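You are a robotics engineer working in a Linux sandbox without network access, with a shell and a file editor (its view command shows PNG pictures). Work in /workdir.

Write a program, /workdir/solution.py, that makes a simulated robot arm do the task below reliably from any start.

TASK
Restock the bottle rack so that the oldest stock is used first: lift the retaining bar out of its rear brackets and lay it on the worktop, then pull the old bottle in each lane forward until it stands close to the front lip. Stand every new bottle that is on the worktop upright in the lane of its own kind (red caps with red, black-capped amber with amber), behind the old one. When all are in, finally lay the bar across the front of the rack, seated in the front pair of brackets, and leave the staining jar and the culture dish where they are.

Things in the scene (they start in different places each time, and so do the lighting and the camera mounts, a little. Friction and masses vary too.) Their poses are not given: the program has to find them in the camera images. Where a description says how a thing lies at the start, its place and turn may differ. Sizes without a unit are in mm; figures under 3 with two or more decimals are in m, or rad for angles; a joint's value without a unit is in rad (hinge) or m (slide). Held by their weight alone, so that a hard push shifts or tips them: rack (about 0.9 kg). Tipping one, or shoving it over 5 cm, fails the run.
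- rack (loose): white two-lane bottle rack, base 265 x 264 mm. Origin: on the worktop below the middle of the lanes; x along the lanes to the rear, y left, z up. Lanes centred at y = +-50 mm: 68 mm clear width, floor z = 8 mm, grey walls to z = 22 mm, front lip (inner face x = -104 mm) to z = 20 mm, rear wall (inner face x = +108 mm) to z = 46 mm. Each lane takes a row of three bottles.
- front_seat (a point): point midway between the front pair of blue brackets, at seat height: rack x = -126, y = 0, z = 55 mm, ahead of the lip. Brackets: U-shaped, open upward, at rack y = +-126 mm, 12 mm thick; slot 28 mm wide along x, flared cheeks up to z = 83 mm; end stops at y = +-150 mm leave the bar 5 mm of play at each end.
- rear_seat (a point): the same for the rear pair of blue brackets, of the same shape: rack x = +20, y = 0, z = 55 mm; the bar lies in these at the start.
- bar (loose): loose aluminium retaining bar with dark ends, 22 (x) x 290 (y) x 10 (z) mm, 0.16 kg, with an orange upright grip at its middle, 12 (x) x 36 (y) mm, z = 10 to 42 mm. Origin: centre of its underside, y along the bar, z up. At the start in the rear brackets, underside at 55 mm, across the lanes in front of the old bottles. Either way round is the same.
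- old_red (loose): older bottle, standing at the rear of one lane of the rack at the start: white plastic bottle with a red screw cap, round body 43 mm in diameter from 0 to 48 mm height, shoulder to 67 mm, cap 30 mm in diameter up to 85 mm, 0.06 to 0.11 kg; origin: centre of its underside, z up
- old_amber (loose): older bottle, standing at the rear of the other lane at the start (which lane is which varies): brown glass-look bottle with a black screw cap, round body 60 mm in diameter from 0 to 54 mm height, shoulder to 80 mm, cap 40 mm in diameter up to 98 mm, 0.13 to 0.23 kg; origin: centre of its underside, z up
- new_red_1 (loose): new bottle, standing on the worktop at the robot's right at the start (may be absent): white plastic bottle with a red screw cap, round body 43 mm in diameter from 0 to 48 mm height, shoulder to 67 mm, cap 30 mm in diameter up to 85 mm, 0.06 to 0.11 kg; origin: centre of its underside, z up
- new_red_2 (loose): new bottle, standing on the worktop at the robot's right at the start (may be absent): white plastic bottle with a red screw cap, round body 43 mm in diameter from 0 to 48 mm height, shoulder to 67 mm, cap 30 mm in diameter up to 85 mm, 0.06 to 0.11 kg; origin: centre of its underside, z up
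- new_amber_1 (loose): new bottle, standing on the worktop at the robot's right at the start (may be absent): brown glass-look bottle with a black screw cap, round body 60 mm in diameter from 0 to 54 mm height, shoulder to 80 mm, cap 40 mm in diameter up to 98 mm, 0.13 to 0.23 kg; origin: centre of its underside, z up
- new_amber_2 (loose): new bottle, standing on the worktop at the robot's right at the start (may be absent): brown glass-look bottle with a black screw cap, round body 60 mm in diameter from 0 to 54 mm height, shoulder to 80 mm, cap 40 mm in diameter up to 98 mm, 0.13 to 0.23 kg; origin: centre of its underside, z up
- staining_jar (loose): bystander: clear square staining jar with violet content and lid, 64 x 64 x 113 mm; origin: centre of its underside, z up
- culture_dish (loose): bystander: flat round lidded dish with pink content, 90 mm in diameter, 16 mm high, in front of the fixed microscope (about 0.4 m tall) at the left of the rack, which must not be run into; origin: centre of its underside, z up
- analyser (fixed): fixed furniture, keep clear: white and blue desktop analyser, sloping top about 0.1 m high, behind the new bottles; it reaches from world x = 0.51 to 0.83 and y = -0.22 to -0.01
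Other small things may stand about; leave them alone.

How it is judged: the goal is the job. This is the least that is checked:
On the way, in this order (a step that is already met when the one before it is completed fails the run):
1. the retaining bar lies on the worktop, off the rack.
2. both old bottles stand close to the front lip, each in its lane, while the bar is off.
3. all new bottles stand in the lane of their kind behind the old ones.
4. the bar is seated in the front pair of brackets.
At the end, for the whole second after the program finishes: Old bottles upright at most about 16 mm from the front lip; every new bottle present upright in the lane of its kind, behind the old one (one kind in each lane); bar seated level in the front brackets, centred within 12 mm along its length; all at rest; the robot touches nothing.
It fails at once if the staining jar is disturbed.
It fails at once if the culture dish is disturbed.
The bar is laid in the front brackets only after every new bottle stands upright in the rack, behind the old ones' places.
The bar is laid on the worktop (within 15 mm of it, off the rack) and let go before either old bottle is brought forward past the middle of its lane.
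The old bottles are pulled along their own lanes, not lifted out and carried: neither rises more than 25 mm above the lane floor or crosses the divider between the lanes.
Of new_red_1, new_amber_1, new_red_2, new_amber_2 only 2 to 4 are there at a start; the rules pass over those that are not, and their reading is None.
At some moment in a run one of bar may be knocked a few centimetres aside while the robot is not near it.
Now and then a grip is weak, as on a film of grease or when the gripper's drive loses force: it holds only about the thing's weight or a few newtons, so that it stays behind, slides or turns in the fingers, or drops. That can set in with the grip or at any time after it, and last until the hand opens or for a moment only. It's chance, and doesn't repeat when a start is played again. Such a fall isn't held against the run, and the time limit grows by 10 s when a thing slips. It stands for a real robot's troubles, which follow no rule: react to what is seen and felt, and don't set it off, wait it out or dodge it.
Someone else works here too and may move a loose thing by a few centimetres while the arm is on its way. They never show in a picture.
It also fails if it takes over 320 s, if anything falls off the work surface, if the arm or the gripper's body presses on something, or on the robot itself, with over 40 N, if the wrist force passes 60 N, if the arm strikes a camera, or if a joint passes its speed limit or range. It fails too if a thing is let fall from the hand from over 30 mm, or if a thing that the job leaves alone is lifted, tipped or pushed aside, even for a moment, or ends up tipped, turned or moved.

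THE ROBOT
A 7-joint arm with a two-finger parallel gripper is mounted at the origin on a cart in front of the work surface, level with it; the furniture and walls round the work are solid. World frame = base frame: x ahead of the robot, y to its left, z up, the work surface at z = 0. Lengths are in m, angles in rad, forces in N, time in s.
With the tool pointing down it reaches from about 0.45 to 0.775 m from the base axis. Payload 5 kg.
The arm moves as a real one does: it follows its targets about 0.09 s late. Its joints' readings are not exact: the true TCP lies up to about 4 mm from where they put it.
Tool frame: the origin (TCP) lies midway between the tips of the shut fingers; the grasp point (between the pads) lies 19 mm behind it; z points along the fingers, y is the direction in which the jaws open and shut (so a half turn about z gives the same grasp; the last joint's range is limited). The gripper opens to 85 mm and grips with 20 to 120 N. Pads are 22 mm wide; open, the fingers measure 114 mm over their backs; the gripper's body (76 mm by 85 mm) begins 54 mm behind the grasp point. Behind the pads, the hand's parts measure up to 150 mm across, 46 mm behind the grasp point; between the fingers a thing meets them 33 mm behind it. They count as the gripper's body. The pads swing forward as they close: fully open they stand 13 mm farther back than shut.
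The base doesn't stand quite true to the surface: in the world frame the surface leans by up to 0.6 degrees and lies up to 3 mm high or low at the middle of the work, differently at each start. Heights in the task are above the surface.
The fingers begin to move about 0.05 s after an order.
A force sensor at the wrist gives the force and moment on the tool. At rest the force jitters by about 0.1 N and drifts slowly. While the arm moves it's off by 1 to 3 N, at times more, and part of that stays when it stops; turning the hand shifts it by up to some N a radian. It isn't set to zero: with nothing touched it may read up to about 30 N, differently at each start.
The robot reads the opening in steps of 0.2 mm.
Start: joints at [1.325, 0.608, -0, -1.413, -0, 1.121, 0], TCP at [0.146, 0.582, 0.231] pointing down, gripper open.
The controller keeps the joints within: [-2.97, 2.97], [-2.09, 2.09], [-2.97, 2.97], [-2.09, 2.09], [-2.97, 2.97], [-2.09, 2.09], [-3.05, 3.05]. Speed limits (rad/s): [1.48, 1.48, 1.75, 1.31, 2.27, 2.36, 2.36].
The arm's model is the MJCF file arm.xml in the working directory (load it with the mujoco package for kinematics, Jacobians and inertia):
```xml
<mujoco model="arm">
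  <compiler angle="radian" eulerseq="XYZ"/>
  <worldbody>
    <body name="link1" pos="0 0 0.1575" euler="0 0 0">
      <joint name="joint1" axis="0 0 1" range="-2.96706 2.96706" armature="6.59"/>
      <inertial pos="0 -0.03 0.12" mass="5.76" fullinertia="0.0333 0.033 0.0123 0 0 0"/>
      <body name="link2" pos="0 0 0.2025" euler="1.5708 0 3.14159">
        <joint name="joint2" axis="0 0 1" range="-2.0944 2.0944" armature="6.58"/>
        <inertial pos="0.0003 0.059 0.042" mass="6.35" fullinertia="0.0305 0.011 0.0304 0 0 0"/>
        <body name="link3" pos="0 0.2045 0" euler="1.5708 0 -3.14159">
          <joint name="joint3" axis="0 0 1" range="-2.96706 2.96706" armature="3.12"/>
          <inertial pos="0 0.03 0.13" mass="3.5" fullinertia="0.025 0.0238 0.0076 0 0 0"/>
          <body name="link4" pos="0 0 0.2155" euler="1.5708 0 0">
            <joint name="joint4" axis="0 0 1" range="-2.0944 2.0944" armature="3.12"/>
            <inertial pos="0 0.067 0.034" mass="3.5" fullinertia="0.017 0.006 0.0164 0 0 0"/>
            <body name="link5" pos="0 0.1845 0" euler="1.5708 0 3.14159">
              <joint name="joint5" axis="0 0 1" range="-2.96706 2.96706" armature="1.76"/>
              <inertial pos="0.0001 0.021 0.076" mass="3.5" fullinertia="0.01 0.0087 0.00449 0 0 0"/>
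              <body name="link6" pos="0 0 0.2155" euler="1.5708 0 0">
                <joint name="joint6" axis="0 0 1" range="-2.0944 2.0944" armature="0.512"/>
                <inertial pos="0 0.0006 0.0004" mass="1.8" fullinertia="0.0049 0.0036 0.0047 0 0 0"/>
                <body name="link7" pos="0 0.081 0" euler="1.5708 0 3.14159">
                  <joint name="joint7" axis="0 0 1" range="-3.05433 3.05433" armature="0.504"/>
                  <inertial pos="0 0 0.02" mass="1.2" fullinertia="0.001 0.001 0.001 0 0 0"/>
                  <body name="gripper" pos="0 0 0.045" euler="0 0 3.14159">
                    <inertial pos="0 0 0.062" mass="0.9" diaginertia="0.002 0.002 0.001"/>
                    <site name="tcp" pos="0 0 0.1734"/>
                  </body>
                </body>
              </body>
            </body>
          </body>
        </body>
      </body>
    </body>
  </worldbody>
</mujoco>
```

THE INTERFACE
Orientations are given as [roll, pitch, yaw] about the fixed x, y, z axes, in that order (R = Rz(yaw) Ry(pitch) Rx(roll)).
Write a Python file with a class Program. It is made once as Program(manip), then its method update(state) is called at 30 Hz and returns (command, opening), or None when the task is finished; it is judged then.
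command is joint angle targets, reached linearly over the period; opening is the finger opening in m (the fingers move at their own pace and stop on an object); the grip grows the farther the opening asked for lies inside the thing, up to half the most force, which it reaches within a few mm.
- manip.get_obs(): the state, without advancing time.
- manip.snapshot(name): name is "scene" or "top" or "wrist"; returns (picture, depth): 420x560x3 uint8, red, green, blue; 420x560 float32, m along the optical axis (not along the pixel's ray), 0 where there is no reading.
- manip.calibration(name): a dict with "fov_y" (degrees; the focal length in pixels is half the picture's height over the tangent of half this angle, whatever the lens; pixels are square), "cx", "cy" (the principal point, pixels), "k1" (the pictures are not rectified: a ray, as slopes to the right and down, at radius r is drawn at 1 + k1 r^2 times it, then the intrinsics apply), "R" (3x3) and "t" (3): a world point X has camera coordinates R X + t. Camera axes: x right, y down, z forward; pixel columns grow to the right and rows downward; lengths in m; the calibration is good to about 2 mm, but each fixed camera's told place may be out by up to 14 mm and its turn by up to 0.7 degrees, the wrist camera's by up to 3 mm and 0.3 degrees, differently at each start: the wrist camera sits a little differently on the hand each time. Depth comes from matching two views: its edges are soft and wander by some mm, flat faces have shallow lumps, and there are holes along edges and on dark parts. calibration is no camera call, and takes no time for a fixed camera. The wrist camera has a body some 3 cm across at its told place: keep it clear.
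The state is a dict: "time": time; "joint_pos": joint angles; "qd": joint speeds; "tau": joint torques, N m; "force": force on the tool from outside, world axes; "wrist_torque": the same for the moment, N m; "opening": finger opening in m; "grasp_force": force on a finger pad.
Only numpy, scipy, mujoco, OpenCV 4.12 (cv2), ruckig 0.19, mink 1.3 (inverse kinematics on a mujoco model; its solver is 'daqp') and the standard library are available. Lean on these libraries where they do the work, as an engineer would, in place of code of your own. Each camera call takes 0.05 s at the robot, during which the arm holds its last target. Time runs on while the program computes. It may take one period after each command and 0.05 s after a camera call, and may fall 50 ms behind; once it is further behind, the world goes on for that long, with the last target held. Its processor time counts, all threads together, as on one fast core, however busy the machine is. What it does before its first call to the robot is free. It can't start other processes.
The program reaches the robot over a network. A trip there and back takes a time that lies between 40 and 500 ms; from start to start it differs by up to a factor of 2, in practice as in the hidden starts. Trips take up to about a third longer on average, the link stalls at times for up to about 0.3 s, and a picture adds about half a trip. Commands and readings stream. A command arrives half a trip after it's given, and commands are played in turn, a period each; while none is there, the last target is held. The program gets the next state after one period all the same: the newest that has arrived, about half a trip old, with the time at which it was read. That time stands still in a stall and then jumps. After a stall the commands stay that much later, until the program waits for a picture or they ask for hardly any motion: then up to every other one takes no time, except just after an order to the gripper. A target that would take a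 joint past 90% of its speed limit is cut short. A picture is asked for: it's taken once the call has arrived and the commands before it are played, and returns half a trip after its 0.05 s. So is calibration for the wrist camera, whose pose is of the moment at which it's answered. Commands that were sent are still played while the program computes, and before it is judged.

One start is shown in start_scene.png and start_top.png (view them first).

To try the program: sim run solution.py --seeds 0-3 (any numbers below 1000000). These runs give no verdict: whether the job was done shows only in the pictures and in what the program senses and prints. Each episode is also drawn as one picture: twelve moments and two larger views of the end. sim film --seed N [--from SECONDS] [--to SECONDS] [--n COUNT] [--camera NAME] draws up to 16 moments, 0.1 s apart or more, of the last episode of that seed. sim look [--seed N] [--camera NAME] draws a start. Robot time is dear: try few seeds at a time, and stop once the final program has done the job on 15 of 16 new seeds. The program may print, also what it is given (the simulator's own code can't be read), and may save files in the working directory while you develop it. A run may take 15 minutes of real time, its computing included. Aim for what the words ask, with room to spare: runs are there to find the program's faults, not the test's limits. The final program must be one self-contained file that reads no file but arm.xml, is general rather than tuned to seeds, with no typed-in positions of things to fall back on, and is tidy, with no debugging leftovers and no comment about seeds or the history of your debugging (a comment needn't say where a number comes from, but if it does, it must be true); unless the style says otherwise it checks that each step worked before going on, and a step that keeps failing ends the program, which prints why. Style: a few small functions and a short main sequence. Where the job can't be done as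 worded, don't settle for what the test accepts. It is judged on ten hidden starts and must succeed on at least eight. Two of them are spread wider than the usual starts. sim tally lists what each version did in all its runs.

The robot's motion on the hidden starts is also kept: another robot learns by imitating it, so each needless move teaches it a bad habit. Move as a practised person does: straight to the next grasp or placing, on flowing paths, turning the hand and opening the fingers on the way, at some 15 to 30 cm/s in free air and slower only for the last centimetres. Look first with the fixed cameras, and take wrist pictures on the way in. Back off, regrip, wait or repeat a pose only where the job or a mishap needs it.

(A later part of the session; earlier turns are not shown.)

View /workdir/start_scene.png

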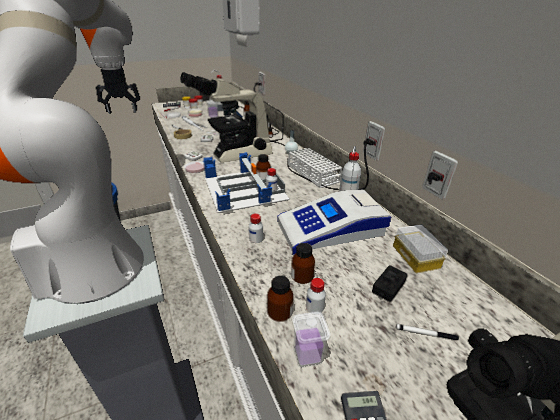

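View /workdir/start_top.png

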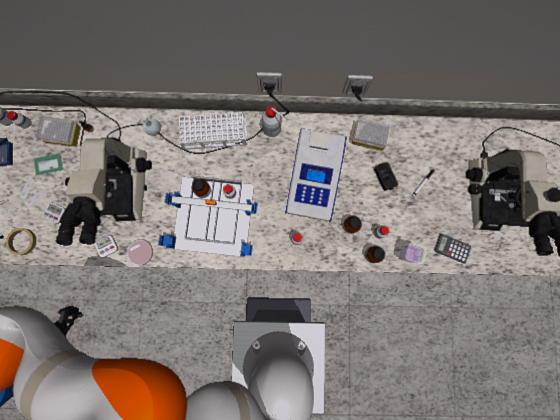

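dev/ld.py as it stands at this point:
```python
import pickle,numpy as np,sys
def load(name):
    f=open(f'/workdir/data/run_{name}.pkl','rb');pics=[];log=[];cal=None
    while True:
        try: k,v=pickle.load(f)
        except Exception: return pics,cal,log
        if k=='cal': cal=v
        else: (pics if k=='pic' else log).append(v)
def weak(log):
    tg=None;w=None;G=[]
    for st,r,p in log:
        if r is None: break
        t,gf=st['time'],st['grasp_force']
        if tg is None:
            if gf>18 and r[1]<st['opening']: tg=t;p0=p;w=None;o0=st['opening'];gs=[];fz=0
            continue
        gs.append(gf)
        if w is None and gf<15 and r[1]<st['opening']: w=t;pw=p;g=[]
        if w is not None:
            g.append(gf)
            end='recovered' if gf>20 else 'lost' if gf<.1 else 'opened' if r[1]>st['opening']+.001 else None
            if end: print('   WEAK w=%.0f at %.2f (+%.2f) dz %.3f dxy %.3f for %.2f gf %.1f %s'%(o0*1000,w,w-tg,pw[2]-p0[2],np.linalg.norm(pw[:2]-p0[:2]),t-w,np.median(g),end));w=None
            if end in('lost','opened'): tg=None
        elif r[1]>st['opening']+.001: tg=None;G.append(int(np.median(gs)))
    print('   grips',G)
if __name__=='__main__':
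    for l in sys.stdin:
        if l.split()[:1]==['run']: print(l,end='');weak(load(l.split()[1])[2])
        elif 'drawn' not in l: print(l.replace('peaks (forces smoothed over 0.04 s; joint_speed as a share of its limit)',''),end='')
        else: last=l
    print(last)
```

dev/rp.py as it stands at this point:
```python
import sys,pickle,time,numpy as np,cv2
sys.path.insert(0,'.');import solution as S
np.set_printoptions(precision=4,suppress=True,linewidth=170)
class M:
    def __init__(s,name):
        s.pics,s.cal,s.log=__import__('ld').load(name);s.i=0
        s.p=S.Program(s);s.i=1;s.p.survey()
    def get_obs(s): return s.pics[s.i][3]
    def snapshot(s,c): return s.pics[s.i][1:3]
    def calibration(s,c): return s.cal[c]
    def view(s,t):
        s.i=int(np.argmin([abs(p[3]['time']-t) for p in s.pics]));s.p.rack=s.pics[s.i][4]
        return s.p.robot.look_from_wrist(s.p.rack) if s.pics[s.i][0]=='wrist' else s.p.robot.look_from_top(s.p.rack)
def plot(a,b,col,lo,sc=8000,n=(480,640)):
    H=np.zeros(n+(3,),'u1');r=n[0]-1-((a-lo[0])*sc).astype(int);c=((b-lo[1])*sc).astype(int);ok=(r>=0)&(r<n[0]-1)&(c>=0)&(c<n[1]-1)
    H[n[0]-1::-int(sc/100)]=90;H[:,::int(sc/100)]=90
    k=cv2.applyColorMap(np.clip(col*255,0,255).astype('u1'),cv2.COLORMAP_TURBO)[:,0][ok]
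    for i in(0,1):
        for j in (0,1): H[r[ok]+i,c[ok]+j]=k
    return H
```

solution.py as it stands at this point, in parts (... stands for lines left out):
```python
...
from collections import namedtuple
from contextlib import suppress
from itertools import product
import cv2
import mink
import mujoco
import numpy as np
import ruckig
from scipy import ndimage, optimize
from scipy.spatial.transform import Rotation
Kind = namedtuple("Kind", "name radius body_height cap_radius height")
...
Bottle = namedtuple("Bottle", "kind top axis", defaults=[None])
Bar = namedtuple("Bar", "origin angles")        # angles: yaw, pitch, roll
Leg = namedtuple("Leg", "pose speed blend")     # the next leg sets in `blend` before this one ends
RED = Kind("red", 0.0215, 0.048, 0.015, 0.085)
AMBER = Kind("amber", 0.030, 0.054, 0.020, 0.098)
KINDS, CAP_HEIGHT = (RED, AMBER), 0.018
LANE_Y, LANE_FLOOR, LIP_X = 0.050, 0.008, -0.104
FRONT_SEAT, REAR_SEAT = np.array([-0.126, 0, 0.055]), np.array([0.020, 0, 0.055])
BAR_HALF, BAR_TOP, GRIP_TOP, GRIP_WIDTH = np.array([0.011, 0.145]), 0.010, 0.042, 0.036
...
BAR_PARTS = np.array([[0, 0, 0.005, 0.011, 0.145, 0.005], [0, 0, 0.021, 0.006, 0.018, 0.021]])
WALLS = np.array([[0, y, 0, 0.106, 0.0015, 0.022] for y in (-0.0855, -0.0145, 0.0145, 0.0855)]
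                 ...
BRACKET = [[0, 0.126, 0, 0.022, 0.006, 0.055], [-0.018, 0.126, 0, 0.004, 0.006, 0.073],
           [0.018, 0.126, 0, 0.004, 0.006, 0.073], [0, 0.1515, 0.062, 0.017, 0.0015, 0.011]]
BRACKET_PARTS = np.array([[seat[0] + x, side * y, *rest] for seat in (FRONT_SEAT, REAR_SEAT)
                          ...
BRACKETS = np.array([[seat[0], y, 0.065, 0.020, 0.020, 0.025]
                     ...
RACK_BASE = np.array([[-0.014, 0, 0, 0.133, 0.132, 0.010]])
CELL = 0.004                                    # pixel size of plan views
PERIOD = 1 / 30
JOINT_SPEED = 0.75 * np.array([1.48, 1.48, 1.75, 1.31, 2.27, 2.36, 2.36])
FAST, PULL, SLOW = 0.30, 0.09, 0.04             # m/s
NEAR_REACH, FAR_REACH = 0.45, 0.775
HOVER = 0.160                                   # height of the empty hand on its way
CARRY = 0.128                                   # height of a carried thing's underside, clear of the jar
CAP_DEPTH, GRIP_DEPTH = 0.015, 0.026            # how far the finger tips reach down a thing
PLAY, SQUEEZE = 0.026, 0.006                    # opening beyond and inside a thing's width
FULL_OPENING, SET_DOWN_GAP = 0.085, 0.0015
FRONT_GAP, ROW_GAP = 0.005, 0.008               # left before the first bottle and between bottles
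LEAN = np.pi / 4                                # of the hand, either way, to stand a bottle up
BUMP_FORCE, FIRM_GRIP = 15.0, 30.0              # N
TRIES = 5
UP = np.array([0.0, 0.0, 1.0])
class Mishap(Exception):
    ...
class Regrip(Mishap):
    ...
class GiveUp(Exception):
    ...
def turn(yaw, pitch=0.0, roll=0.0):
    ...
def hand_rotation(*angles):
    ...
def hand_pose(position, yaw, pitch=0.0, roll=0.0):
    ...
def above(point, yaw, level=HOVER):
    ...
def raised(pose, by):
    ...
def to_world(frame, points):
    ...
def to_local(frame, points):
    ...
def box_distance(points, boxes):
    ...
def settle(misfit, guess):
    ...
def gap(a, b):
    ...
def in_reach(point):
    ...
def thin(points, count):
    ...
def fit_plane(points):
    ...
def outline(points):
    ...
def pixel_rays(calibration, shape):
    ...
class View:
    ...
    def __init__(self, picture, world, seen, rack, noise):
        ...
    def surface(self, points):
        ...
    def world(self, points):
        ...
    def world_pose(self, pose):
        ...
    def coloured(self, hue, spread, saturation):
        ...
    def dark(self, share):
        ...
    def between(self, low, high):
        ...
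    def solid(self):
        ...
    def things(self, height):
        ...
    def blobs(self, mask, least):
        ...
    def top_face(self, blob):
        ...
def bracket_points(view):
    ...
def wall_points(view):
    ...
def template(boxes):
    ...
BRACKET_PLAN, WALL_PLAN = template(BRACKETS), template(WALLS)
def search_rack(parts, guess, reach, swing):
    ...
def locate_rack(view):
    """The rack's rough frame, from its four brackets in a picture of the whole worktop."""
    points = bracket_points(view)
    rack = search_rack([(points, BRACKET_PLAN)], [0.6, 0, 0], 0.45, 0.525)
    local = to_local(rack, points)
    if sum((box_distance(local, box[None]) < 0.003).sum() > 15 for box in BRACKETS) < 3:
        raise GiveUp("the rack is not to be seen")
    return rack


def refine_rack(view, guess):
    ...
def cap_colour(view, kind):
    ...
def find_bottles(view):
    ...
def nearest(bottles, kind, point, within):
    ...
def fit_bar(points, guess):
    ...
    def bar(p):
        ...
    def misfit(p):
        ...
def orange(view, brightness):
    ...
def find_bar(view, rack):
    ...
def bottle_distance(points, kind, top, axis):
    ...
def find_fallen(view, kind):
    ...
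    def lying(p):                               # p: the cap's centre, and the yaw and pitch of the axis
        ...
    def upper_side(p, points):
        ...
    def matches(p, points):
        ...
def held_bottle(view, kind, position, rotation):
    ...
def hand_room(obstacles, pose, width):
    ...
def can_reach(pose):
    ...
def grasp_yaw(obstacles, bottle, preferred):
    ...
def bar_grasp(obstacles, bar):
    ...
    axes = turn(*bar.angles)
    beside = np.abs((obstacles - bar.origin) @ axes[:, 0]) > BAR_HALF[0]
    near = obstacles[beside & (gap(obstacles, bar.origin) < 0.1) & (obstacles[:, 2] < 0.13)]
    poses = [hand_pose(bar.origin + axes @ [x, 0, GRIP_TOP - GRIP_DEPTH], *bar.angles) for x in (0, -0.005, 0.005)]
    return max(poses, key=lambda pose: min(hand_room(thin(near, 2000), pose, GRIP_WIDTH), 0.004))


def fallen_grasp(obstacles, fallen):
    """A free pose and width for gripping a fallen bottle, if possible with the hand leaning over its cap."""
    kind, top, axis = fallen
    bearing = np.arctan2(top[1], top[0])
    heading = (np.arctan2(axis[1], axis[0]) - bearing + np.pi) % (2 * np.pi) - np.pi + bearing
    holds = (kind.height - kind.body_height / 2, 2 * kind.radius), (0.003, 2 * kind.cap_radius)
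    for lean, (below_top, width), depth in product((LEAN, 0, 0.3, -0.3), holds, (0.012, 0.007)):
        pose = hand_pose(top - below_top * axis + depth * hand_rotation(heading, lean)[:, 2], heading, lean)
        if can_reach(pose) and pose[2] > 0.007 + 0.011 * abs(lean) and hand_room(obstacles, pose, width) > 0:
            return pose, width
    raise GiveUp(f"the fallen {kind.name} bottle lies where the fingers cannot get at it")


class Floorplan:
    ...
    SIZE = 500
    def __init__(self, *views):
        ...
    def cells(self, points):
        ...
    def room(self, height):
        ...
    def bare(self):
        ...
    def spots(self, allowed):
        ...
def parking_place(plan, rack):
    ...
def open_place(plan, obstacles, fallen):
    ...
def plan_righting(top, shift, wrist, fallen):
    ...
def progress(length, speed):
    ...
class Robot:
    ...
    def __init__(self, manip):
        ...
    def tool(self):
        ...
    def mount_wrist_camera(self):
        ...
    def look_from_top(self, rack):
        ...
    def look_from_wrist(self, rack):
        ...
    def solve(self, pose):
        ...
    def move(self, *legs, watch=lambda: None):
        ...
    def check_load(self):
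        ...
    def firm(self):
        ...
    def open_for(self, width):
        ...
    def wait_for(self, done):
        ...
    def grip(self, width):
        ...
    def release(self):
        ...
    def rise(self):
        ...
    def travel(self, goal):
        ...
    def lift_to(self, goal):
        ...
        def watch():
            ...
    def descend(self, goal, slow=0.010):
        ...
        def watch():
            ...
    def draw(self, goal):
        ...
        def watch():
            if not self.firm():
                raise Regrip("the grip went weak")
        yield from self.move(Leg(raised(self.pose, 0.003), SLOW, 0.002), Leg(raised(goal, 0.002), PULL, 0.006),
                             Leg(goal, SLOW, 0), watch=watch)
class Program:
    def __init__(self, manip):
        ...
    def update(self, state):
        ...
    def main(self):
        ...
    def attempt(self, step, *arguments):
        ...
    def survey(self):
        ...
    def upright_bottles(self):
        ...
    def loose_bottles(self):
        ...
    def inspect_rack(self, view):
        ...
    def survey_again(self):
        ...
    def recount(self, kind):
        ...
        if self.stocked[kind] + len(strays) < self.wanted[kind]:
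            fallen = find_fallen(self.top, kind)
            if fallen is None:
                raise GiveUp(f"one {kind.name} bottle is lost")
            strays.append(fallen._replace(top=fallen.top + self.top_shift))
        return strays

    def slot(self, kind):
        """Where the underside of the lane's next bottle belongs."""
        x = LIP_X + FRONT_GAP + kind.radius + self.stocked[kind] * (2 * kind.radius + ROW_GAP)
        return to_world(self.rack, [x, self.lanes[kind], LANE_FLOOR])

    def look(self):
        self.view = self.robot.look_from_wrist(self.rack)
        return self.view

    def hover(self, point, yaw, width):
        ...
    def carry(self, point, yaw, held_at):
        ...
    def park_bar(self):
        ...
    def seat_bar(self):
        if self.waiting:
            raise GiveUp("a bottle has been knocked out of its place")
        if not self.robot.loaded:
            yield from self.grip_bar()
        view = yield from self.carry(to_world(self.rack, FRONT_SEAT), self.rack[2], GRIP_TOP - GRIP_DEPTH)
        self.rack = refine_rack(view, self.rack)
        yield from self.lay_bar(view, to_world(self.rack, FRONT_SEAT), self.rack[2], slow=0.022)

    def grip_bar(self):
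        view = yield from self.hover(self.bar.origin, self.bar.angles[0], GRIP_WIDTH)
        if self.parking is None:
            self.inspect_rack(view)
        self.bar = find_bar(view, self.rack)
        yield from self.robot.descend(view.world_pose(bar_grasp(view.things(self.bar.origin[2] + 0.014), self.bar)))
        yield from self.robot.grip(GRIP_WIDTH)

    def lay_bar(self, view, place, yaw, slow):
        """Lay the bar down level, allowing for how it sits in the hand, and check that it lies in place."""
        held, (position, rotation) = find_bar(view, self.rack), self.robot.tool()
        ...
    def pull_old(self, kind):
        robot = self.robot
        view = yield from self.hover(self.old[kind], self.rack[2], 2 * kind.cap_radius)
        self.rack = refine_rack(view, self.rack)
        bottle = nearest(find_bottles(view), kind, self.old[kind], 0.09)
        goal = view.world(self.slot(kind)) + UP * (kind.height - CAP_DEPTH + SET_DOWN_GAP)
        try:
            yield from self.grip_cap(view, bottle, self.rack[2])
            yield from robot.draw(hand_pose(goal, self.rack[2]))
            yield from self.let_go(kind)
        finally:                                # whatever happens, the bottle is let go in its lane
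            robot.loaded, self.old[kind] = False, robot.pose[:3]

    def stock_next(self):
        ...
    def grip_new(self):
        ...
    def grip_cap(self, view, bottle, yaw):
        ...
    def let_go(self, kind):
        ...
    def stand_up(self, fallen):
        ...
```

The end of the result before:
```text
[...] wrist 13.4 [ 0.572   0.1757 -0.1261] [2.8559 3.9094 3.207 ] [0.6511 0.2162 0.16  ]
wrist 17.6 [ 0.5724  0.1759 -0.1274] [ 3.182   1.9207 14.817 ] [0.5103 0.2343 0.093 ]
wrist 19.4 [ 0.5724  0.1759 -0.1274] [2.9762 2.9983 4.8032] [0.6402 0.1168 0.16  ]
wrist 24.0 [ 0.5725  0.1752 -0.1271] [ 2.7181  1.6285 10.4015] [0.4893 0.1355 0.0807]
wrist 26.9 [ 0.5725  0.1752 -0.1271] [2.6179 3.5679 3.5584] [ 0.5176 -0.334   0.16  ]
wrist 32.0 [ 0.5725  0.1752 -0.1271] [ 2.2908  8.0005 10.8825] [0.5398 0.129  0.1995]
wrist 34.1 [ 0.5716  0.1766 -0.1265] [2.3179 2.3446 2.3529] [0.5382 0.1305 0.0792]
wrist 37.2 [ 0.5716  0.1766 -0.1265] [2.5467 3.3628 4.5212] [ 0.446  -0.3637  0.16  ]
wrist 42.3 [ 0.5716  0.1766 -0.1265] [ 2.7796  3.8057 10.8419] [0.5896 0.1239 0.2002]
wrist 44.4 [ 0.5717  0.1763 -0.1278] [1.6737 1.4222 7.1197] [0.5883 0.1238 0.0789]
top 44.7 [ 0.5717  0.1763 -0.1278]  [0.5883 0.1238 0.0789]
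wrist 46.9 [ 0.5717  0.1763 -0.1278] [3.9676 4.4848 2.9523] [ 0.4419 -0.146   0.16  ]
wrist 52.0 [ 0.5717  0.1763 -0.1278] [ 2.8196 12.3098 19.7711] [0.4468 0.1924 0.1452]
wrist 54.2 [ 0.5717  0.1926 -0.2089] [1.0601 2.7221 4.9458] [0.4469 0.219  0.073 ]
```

```bash
cd /workdir && python - <<'E'
import sys;sys.path[:0]=['.','dev'];import ld,numpy as np,cv2
np.set_printoptions(precision=3,suppress=True,linewidth=170)
pics,cal,log=ld.load('2522');f0=log[0][0]['force']
for s,r,p in log[::4]:
    if 46.8<s['time']<54.5: print(round(s['time'],2),p,s['force']-f0,round(s['opening'],4),round(s['grasp_force']))
cv2.imwrite('pics/a.png',np.vstack([np.hstack([p[1] for p in pics[-4:-2]]),np.hstack([p[1] for p in pics[-2:]])])[...,::-1])
E
```

View /workdir/pics/a.png

```text
47.13 [ 0.442 -0.144  0.16   0.223 -0.     0.   ] [-0.041 -0.56   0.032] 0.0619 0
47.29 [ 0.445 -0.129  0.16   0.223 -0.001  0.   ] [-0.154 -0.642 -0.067] 0.0619 0
47.42 [ 0.448 -0.106  0.16   0.224 -0.003  0.   ] [-0.417 -1.303 -0.228] 0.0619 0
47.56 [ 0.451 -0.089  0.16   0.225 -0.004  0.   ] [ 0.377 -2.235 -0.6  ] 0.0619 0
47.69 [ 0.452 -0.084  0.152  0.225 -0.005  0.   ] [-0.119 -0.39  -0.446] 0.0619 0
47.82 [ 0.452 -0.084  0.13   0.225 -0.005  0.   ] [-1.211  1.481  1.084] 0.0619 0
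47.96 [ 0.452 -0.084  0.094  0.225 -0.005  0.   ] [-0.747 -0.351  1.078] 0.0619 0
48.09 [ 0.452 -0.084  0.059  0.225 -0.005  0.   ] [-2.064 -0.061  1.699] 0.0619 0
48.23 [ 0.452 -0.084  0.035  0.225 -0.005  0.   ] [-0.591  1.196 -0.655] 0.0619 0
48.32 [ 0.452 -0.084  0.027  0.225 -0.005  0.   ] [ 1.347 -1.08   0.622] 0.0619 0
48.45 [ 0.452 -0.084  0.022  0.225 -0.005  0.   ] [-0.418 -0.145 -2.812] 0.0619 0
48.62 [ 0.452 -0.084  0.017  0.225 -0.005  0.   ] [-0.135 -0.126 -0.792] 0.0619 0
48.76 [ 0.452 -0.084  0.017  0.225 -0.005  0.   ] [-0.425 -0.092  0.325] 0.0619 0
48.88 [ 0.452 -0.084  0.017  0.225 -0.005  0.   ] [ 0.1   -0.298 -1.045] 0.0619 0
49.01 [ 0.452 -0.084  0.017  0.225 -0.005  0.   ] [ 0.242 -0.281 -0.655] 0.0573 0
49.15 [ 0.452 -0.084  0.017  0.225 -0.005  0.   ] [ 0.197 -0.141 -0.016] 0.0392 0
49.28 [ 0.452 -0.084  0.017  0.225 -0.005  0.   ] [-2.403  0.422 13.134] 0.0349 58
49.39 [ 0.452 -0.084  0.022  0.225 -0.005  0.   ] [-1.905  0.255 13.517] 0.0349 58
49.55 [ 0.452 -0.084  0.027  0.225 -0.005  0.   ] [-1.154  0.23   8.638] 0.0349 59
49.69 [ 0.452 -0.084  0.031  0.225 -0.005  0.   ] [ 0.117 -0.249 -2.038] 0.0349 60
49.81 [ 0.452 -0.084  0.04   0.225 -0.005  0.   ] [-0.704 -0.337 -1.873] 0.0349 60
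49.96 [ 0.452 -0.084  0.064  0.225 -0.005  0.   ] [ 0.272 -0.69  -1.331] 0.0349 60
50.08 [ 0.452 -0.084  0.098  0.225 -0.005  0.   ] [-0.524 -0.368 -2.93 ] 0.0349 60
50.22 [ 0.452 -0.084  0.128  0.225 -0.005  0.   ] [-1.106  1.29  -3.825] 0.0349 60
50.36 [ 0.452 -0.081  0.143  0.222 -0.005  0.   ] [-0.276 -0.57  -7.082] 0.0347 61
50.48 [ 0.452 -0.065  0.145  0.201 -0.004  0.   ] [-0.283  0.138 -7.775] 0.0347 62
50.61 [ 0.451 -0.034  0.145  0.161 -0.004  0.   ] [-1.378 -1.603  1.193] 0.0347 62
50.75 [ 0.45   0.006  0.145  0.11  -0.003  0.   ] [-0.682 -1.517 -0.224] 0.0347 63
50.88 [ 0.45   0.046  0.145  0.059 -0.003  0.   ] [ 1.012 -1.898 -2.573] 0.0347 63
51.02 [ 0.449  0.086  0.145  0.008 -0.002  0.   ] [-0.314 -3.056 -1.15 ] 0.0347 63
51.16 [ 0.448  0.126  0.145 -0.043 -0.001  0.   ] [ 0.676 -2.193 -2.223] 0.0347 63
51.27 [ 0.447  0.162  0.145 -0.09  -0.001  0.   ] [-0.153 -0.884 -2.533] 0.0347 63
51.4 [ 0.447  0.185  0.145 -0.118 -0.     0.   ] [-0.206 -1.871 -1.727] 0.0347 63
51.55 [ 0.447  0.192  0.145 -0.128 -0.     0.   ] [-0.318 -1.031 -2.285] 0.0347 63
52.14 [ 0.447  0.193  0.145 -0.129 -0.    -0.   ] [-0.241 -0.302 -1.473] 0.0347 63
52.3 [ 0.447  0.2    0.145 -0.151 -0.004 -0.001] [-0.043 -0.531 -1.576] 0.0347 63
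52.42 [ 0.447  0.213  0.145 -0.191 -0.012 -0.004] [-0.316 -1.046 -1.5  ] 0.0347 63
52.56 [ 0.447  0.219  0.139 -0.211 -0.015 -0.005] [ 0.222 -2.426 -1.262] 0.0347 63
52.7 [ 0.447  0.219  0.12  -0.211 -0.016 -0.005] [ 1.06  -1.181 -0.242] 0.0347 63
52.83 [ 0.447  0.219  0.102 -0.211 -0.016 -0.005] [-0.162 -0.026 -0.231] 0.0347 63
52.97 [ 0.447  0.219  0.094 -0.211 -0.016 -0.005] [ 0.668  0.833 -1.702] 0.0347 63
53.1 [ 0.447  0.219  0.089 -0.211 -0.016 -0.005] [-0.959  0.487 -2.927] 0.0347 63
53.23 [ 0.447  0.219  0.084 -0.211 -0.016 -0.005] [-0.985 -0.438 -3.629] 0.0347 63
53.34 [ 0.447  0.219  0.078 -0.211 -0.016 -0.005] [ 0.062 -1.031 -1.885] 0.0347 63
53.5 [ 0.447  0.219  0.074 -0.211 -0.016 -0.005] [-0.319 -0.403 -1.708] 0.0347 63
53.59 [ 0.447  0.219  0.073 -0.211 -0.016 -0.005] [-0.118 -0.503 -1.368] 0.0347 63
53.76 [ 0.447  0.219  0.073 -0.211 -0.016 -0.005] [-0.454 -0.431 -1.798] 0.0347 63
53.88 [ 0.447  0.219  0.073 -0.211 -0.016 -0.005] [-0.691 -0.624 -1.587] 0.0354 36
54.35 [ 0.447  0.219  0.075 -0.211 -0.016 -0.005] [-0.152 -0.613 -0.095] 0.0619 0
54.48 [ 0.447  0.219  0.09  -0.211 -0.016 -0.005] [-0.124 -0.572 -0.045] 0.0619 0
```

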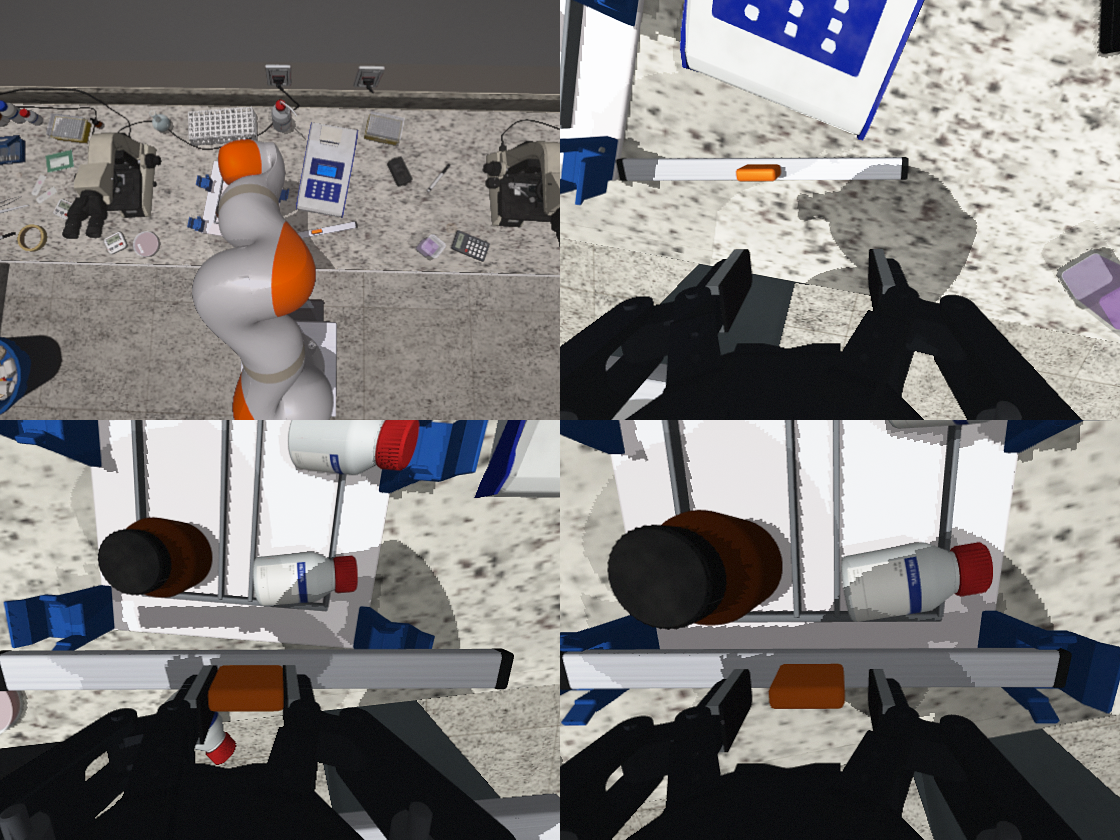

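```bash
cd /workdir && tail -5 dev/out.txt; ls -t | head -20; ls -t */ | head -40; python - <<'E'
import sys,glob;sys.path[:0]=['.','dev'];import ld,numpy as np,cv2
np.set_printoptions(precision=4,suppress=True,linewidth=170)
for f in sorted(glob.glob('data/run_*')):
    pics,cal,log=ld.load(f[9:-4]);R=np.array([p[4] for p in pics[3:]])
    print(f,np.ptp(R,axis=0))
E
```

```text
seed 42 drawn, picture: /workdir/pics/film_60_42.png
seed 43 drawn, picture: /workdir/pics/film_60_43.png
seed 44 drawn, picture: /workdir/pics/film_60_44.png
seed 45 drawn, picture: /workdir/pics/film_60_45.png
16 run
dev
pics
data
solution.py
arm.xml
start_scene.png
start_top.png
dev/:
t1.py
v3.py
stat.py
out.txt
rec.py
v.py
v2_.py
last.py
drop.py
go.sh
tip.py
v2.py
show.py
rp.py
ld.py
tail.py
t0.py
looks.txt
ex1.py
g.py
cap.py

pics/:
a.png
film_60_45.png
film_60_44.png
film_60_43.png
film_60_42.png
film_60_41.png
film_60_40.png
film_60_39.png
film_60_38.png
film_60_37.png
film_60_36.png
film_60_35.png
film_60_34.png
film_60_33.png
film_60_32.png
film_60_31.png
data/run_16267.pkl [0.0025 0.0017 0.0036]
data/run_18538.pkl [0.0016 0.0018 0.0093]
data/run_19712.pkl [0.0016 0.0017 0.0165]
data/run_20871.pkl [0.0022 0.0022 0.0055]
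data/run_21111.pkl [0.0017 0.0015 0.0022]
data/run_21804.pkl [0.0031 0.0016 0.0027]
data/run_21880.pkl [0.0017 0.0012 0.0032]
data/run_24852.pkl [0.0019 0.0022 0.0052]
data/run_2522.pkl [0.0008 0.0173 0.0828]
data/run_2743.pkl [0.0025 0.0011 0.0028]
data/run_3330.pkl [0.0023 0.0015 0.0037]
data/run_3496.pkl [0.0481 0.0058 0.2657]
data/run_5359.pkl [0.0018 0.0015 0.002 ]
data/run_6052.pkl [0.002  0.0008 0.0032]
data/run_6764.pkl [0.0012 0.0014 0.0026]
data/run_759.pkl [0.0025 0.0013 0.0054]
```

```bash
cd /workdir && python -c "
import cv2;print(cv2.imread('pics/film_60_45.png').shape)"
```

View /workdir/pics/film_60_45.png

```text
(1125, 1200, 3)
```

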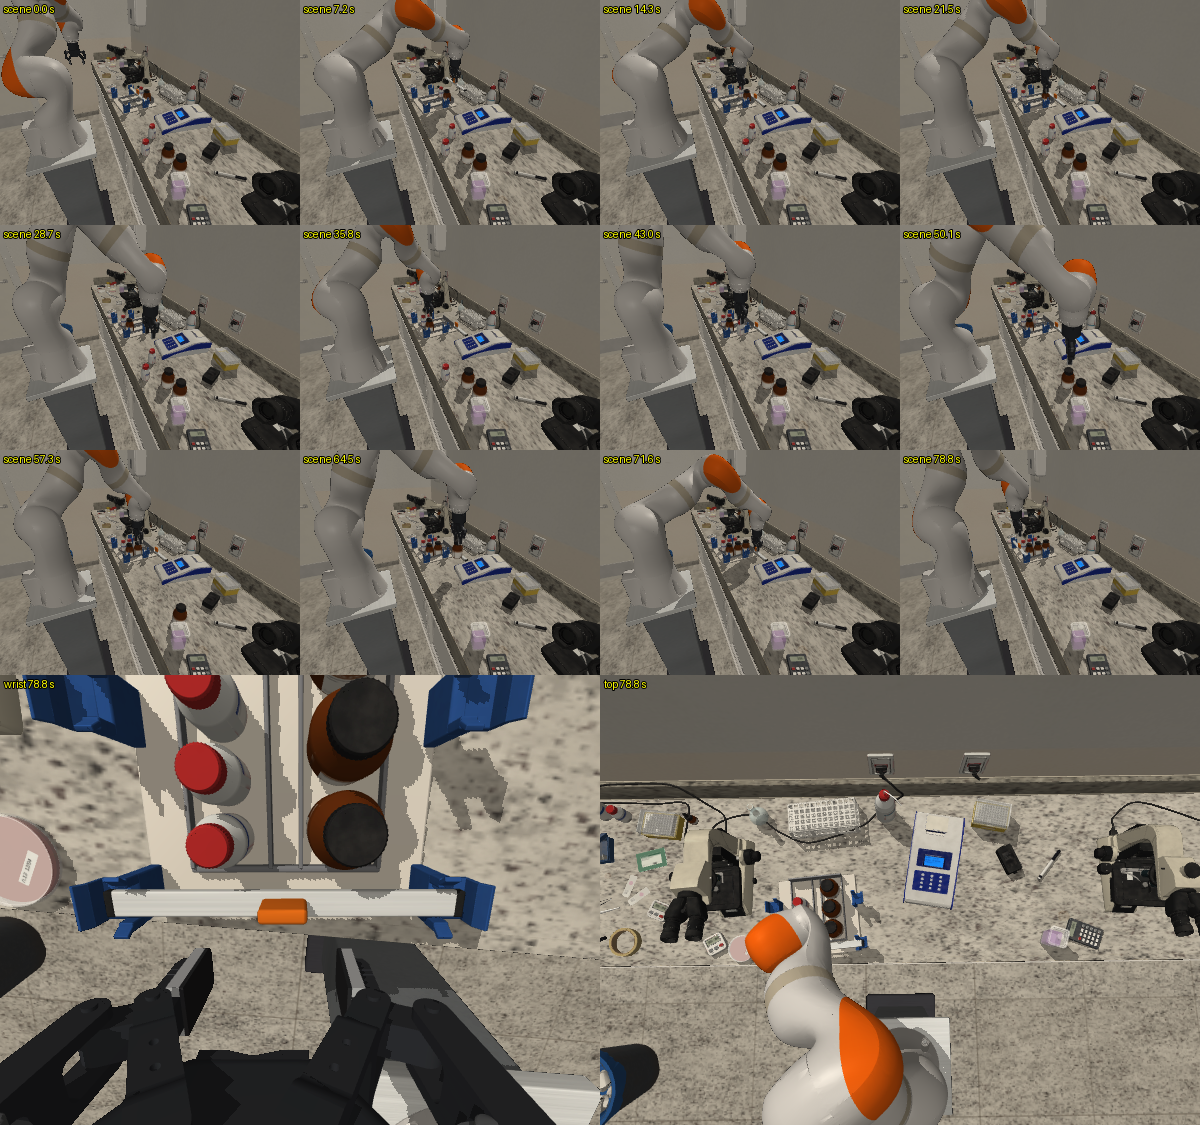

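```bash
cd /workdir && cat > dev/ends.py <<'E'
import cv2,sys,glob,os,numpy as np
T=[]
for s in range(int(sys.argv[1]),int(sys.argv[2])+1):
    f=max(glob.glob(f'pics/film_*_{s}.png'),key=os.path.getmtime);p=cv2.imread(f)
    t=np.hstack([cv2.resize(p[675:975,:600],(440,220)),cv2.resize(p[780:1000,660:1140],(480,220))]);cv2.putText(t,str(s),(5,210),0,.9,(0,255,0),2);T.append(t)
if len(T)%2:T.append(T[0]*0)
cv2.imwrite('pics/a.png',np.vstack([np.hstack(T[i:i+2]) for i in range(0,len(T),2)]))
E
python dev/ends.py 30 45
```

View /workdir/pics/a.png

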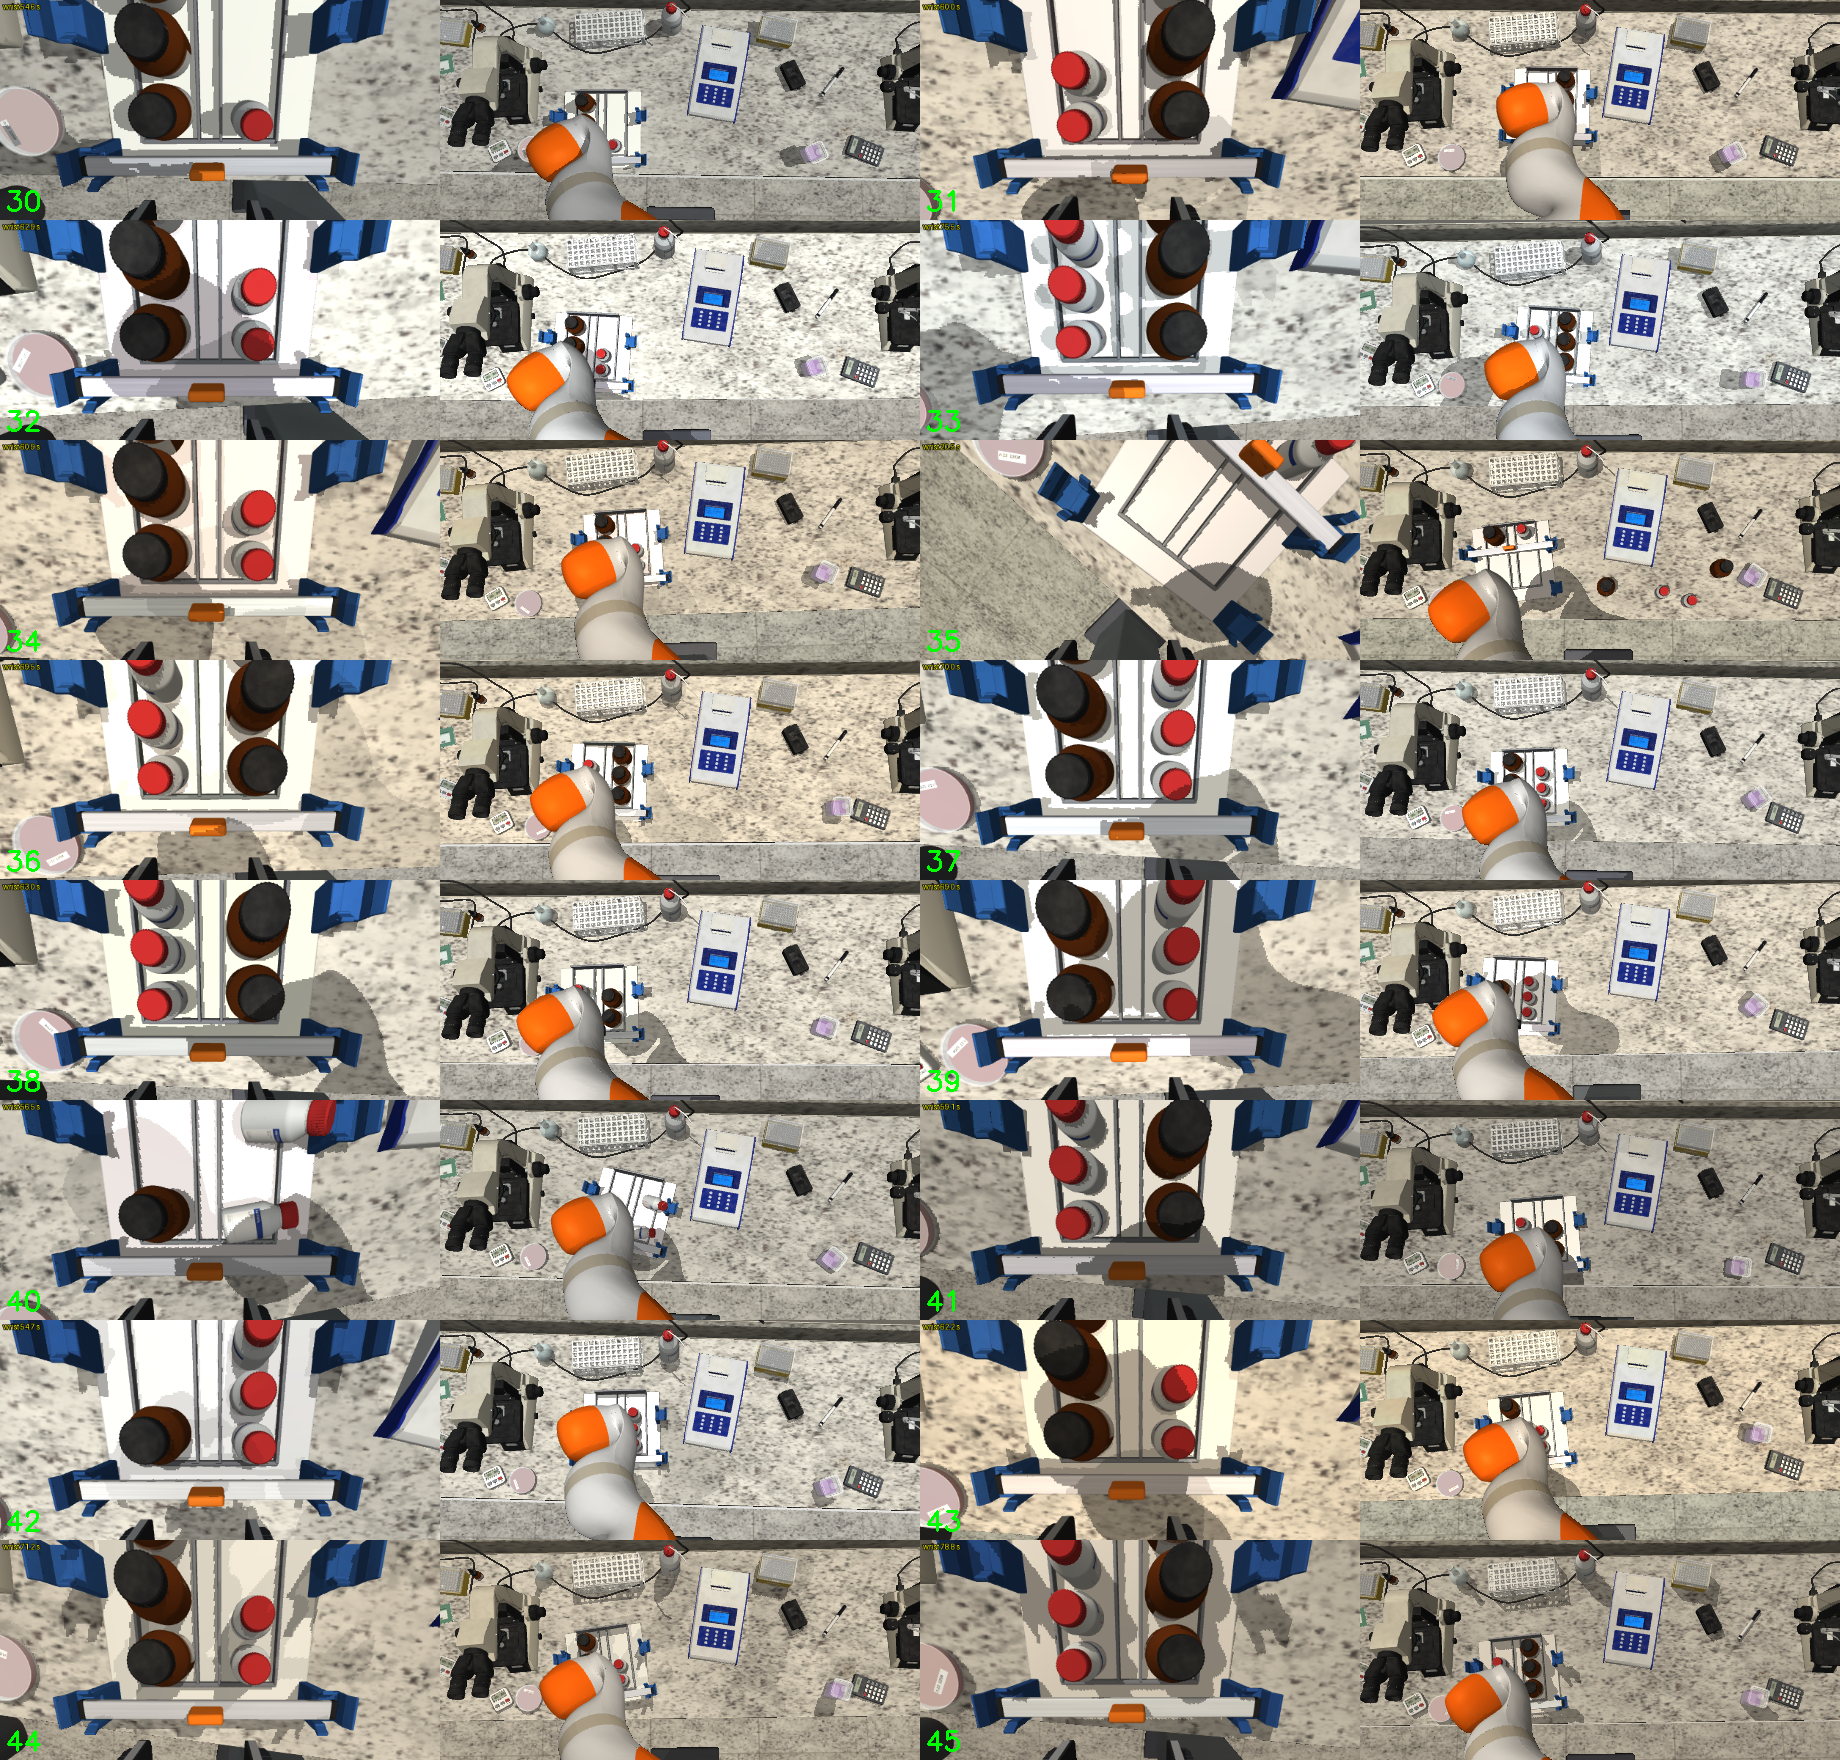

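```bash
cd /workdir && cp solution.py dev/v4.py && python - <<'E'
s=open('solution.py').read()
def rep(a,b):
    global s
    assert s.count(a)==1,a
    s=s.replace(a,b)
rep('''    points = bracket_points(view)
    rack = search_rack([(points, BRACKET_PLAN)], [0.6''','''    narrow = cv2.morphologyEx(np.where(view.seen, view.height, 0), cv2.MORPH_TOPHAT, np.ones((25, 25))) > 0.035
    points = view.points[narrow & view.coloured(110, 10, 80) & view.between(0.045, 0.095)]
    rack = search_rack([(points, BRACKET_PLAN)], [0.6''')
rep('''def fallen_grasp(obstacles''','''def way_out(obstacles, bar):
    """The shortest shift that gets the lying bar out from under or against things, so that it can rise."""
    axes = turn(*bar.angles)
    local = (obstacles - bar.origin) @ axes
    near = local[(local[:, 2] > 0.02) & (gap(local, [0, 0]) > 0.035) & (box_distance(local * [1, 1, 0], BAR_PARTS) < 0.06)]
    near = thin(near, 2000) * [1, 1, 0]
    shifts = [length * turn(yaw)[:, 0] for length in np.arange(0, 0.05, 0.008) for yaw in np.arange(12) * np.pi / 6]
    room = [np.sort(np.r_[box_distance(near - shift, BAR_PARTS), 1, 1, 1])[2] for shift in shifts]
    return axes @ shifts[np.argmax(np.minimum(room, 0.006))] * [1, 1, 0]


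def fallen_grasp(obstacles''')
rep('''        yield from self.robot.grip(GRIP_WIDTH)

''','''        yield from self.robot.grip(GRIP_WIDTH)
        if self.bar.origin[2] < 0.02 and (shift := way_out(view.things(0.02), self.bar)).any():
            yield from self.robot.draw(self.robot.pose + [*shift, 0, 0, 0])

''')
rep('''            if not self.firm():
                raise Regrip("the grip went weak")
        yield from self.move(Leg(raised(self.pose, 0.003)''','''            if not self.firm():
                self.loaded = False
                raise Regrip("the grip went weak")
        yield from self.move(Leg(raised(self.pose, 0.003)''')
rep('''    def slot(self, kind):
        """Where the underside of the lane's next bottle belongs."""
        x = LIP_X + FRONT_GAP + kind.radius + self.stocked[kind] * (2 * kind.radius + ROW_GAP)
''','''    def slot(self, kind, row=None):
        """Where the underside of a lane's bottle belongs: of the one in this row, or else of the next one."""
        row = self.stocked[kind] if row is None else row
        x = LIP_X + FRONT_GAP + kind.radius + row * (2 * kind.radius + ROW_GAP)
''')
rep('''        self.rack = refine_rack(view, self.rack)
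        yield from self.lay_bar(''','''        self.rack = refine_rack(view, self.rack)
        for kind in KINDS:                      # the rows must still stand
            nearest(find_bottles(view), kind, self.slot(kind, 0), 0.015)
        yield from self.lay_bar(''')
open('solution.py','w').write(s)
E
cat > dev/t2.py <<'E'
import sys,glob,time;sys.path[:0]=['.','dev'];from rp import *
for f in sorted(glob.glob('data/run_*')):
    n=f[9:-4];m=M(n);r0=m.p.rack.copy()
    out=[]
    for i,p in enumerate(m.pics[2:],2):
        if p[0]!='wrist' or n=='3496':continue
        st=p[3];m.p.robot.state=st;pos,_=m.p.robot.tool()
        if abs(st['opening']-.062)<.001 and pos[2]>.14:
            v=m.view(st['time'])
            try: b=S.find_bar(v,m.p.rack)
            except S.Mishap: continue
            if b.origin[2]<.02:
                t=time.time();out.append((S.way_out(v.things(.02),b),round(time.time()-t,3)))
        if abs(st['opening']-.035)<.002 and abs(S.to_local(p[4],pos)[0]+.126)<.01 and abs(S.to_local(p[4],pos)[1])<.02:
            v=m.view(st['time']);r=S.refine_rack(v,p[4])
            out.append([(b.kind.name,S.to_local(r,b.top).round(3)) for b in S.find_bottles(v)])
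    G=np.array([l[0]['grasp_force'] for l in m.log])
    print(n,r0,*out,np.histogram(G,[5,15,30,40,45,50,55,70])[0])
E
python dev/t2.py
```

```text
16267 [0.548 0.26  0.   ] (array([0., 0., 0.]), 0.074) [('red', array([-0.027,  0.053,  0.092])), ('red', array([-0.077,  0.049,  0.092])), ('amber', array([-0.069, -0.05 ,  0.106]))] [  4   3   4   1   3   0 885]
18538 [ 0.5523  0.2921 -0.07  ] (array([0., 0., 0.]), 0.019) [('red', array([-0.027, -0.047,  0.093])), ('red', array([-0.078, -0.048,  0.093])), ('amber', array([-0.071,  0.05 ,  0.106]))] [  2   8   3   1   2   2 813]
19712 [0.5637 0.2575 0.14  ] (array([-0.0077, -0.0023, -0.    ]), 0.069) [('red', array([-0.026, -0.047,  0.093])), ('red', array([-0.077, -0.049,  0.093])), ('amber', array([-0.069,  0.049,  0.106]))] [  4   7   1   0   3   1 770]
20871 [ 0.5101  0.3191 -0.07  ] (array([0., 0., 0.]), 0.072) [('red', array([-0.028, -0.047,  0.092])), ('red', array([-0.077, -0.049,  0.092])), ('amber', array([-0.07 ,  0.052,  0.105]))] [  3   7   3   4   0   2 758]
21111 [0.5362 0.269  0.175 ] (array([0.0079, 0.0012, 0.    ]), 0.067) [('red', array([-0.028, -0.048,  0.093])), ('red', array([-0.077, -0.048,  0.093])), ('amber', array([-0.07 ,  0.047,  0.106]))] [ 15  13   9   2   2   0 802]
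21804 [0.5983 0.1964 0.07  ] (array([ 0.008 ,  0.0005, -0.    ]), 0.138) [('red', array([-0.028, -0.047,  0.093])), ('red', array([-0.076, -0.051,  0.093])), ('amber', array([-0.069,  0.052,  0.106]))] [  8   9   3   1   3   1 616]
21880 [0.5534 0.3026 0.035 ] (array([0., 0., 0.]), 0.082) [('red', array([-0.027,  0.051,  0.093])), ('red', array([-0.077,  0.051,  0.093])), ('amber', array([-0.069, -0.049,  0.106]))] [  2   4   4   1   2   4 768]
24852 [ 0.5487  0.184  -0.07  ] (array([-0.0035,  0.0072, -0.    ]), 0.064) [('red', array([-0.027,  0.052,  0.093])), ('red', array([-0.078,  0.051,  0.093])), ('amber', array([-0.069, -0.051,  0.106]))] [  9  12   5   7   1   0 887]
2522 [ 0.5618  0.1589 -0.14  ] (array([-0.0312, -0.0072, -0.    ]), 0.066) [('amber', array([-0.07 ,  0.054,  0.106]))] [  2   3   5   3   1   2 655]
2743 [0.5312 0.2497 0.035 ] (array([0., 0., 0.]), 0.076) [('red', array([-0.027, -0.049,  0.093])), ('red', array([-0.077, -0.049,  0.093])), ('amber', array([-0.069,  0.051,  0.106]))] [  4  11   3   2   1   2 879]
3330 [0.5656 0.1829 0.035 ] (array([0., 0., 0.]), 0.07) [('red', array([-0.028, -0.048,  0.092])), ('red', array([-0.077, -0.05 ,  0.092])), ('amber', array([-0.068,  0.05 ,  0.105]))] [  5   3   6   5   1   0 752]
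3496 [0.5338 0.2977 0.14  ] [0 0 0 0 0 0 0]
5359 [0.5238 0.2655 0.105 ] (array([0., 0., 0.]), 0.068) [('red', array([-0.028,  0.051,  0.093])), ('red', array([-0.077,  0.049,  0.093])), ('amber', array([-0.006, -0.049,  0.106])), ('amber', array([-0.069, -0.049,  0.106]))] [  4  18  19   3   2   1 959]
6052 [0.4824 0.2721 0.035 ] (array([0., 0., 0.]), 0.089) [('red', array([-0.077, -0.049,  0.093])), ('amber', array([-0.067,  0.048,  0.106]))] [ 10   6  13   2   3   1 639]
6764 [0.4974 0.2104 0.105 ] (array([0., 0., 0.]), 0.067) [('red', array([-0.028,  0.051,  0.093])), ('red', array([-0.078,  0.05 ,  0.093])), ('amber', array([-0.069, -0.048,  0.106]))] [  7  70   5   3   1   3 686]
759 [0.604 0.168 0.   ] (array([ 0.008 , -0.0001, -0.    ]), 0.086) [('red', array([-0.029,  0.05 ,  0.093])), ('red', array([-0.077,  0.051,  0.093])), ('amber', array([-0.066, -0.05 ,  0.106]))] [  3   6   5  28   5   2 690]
```

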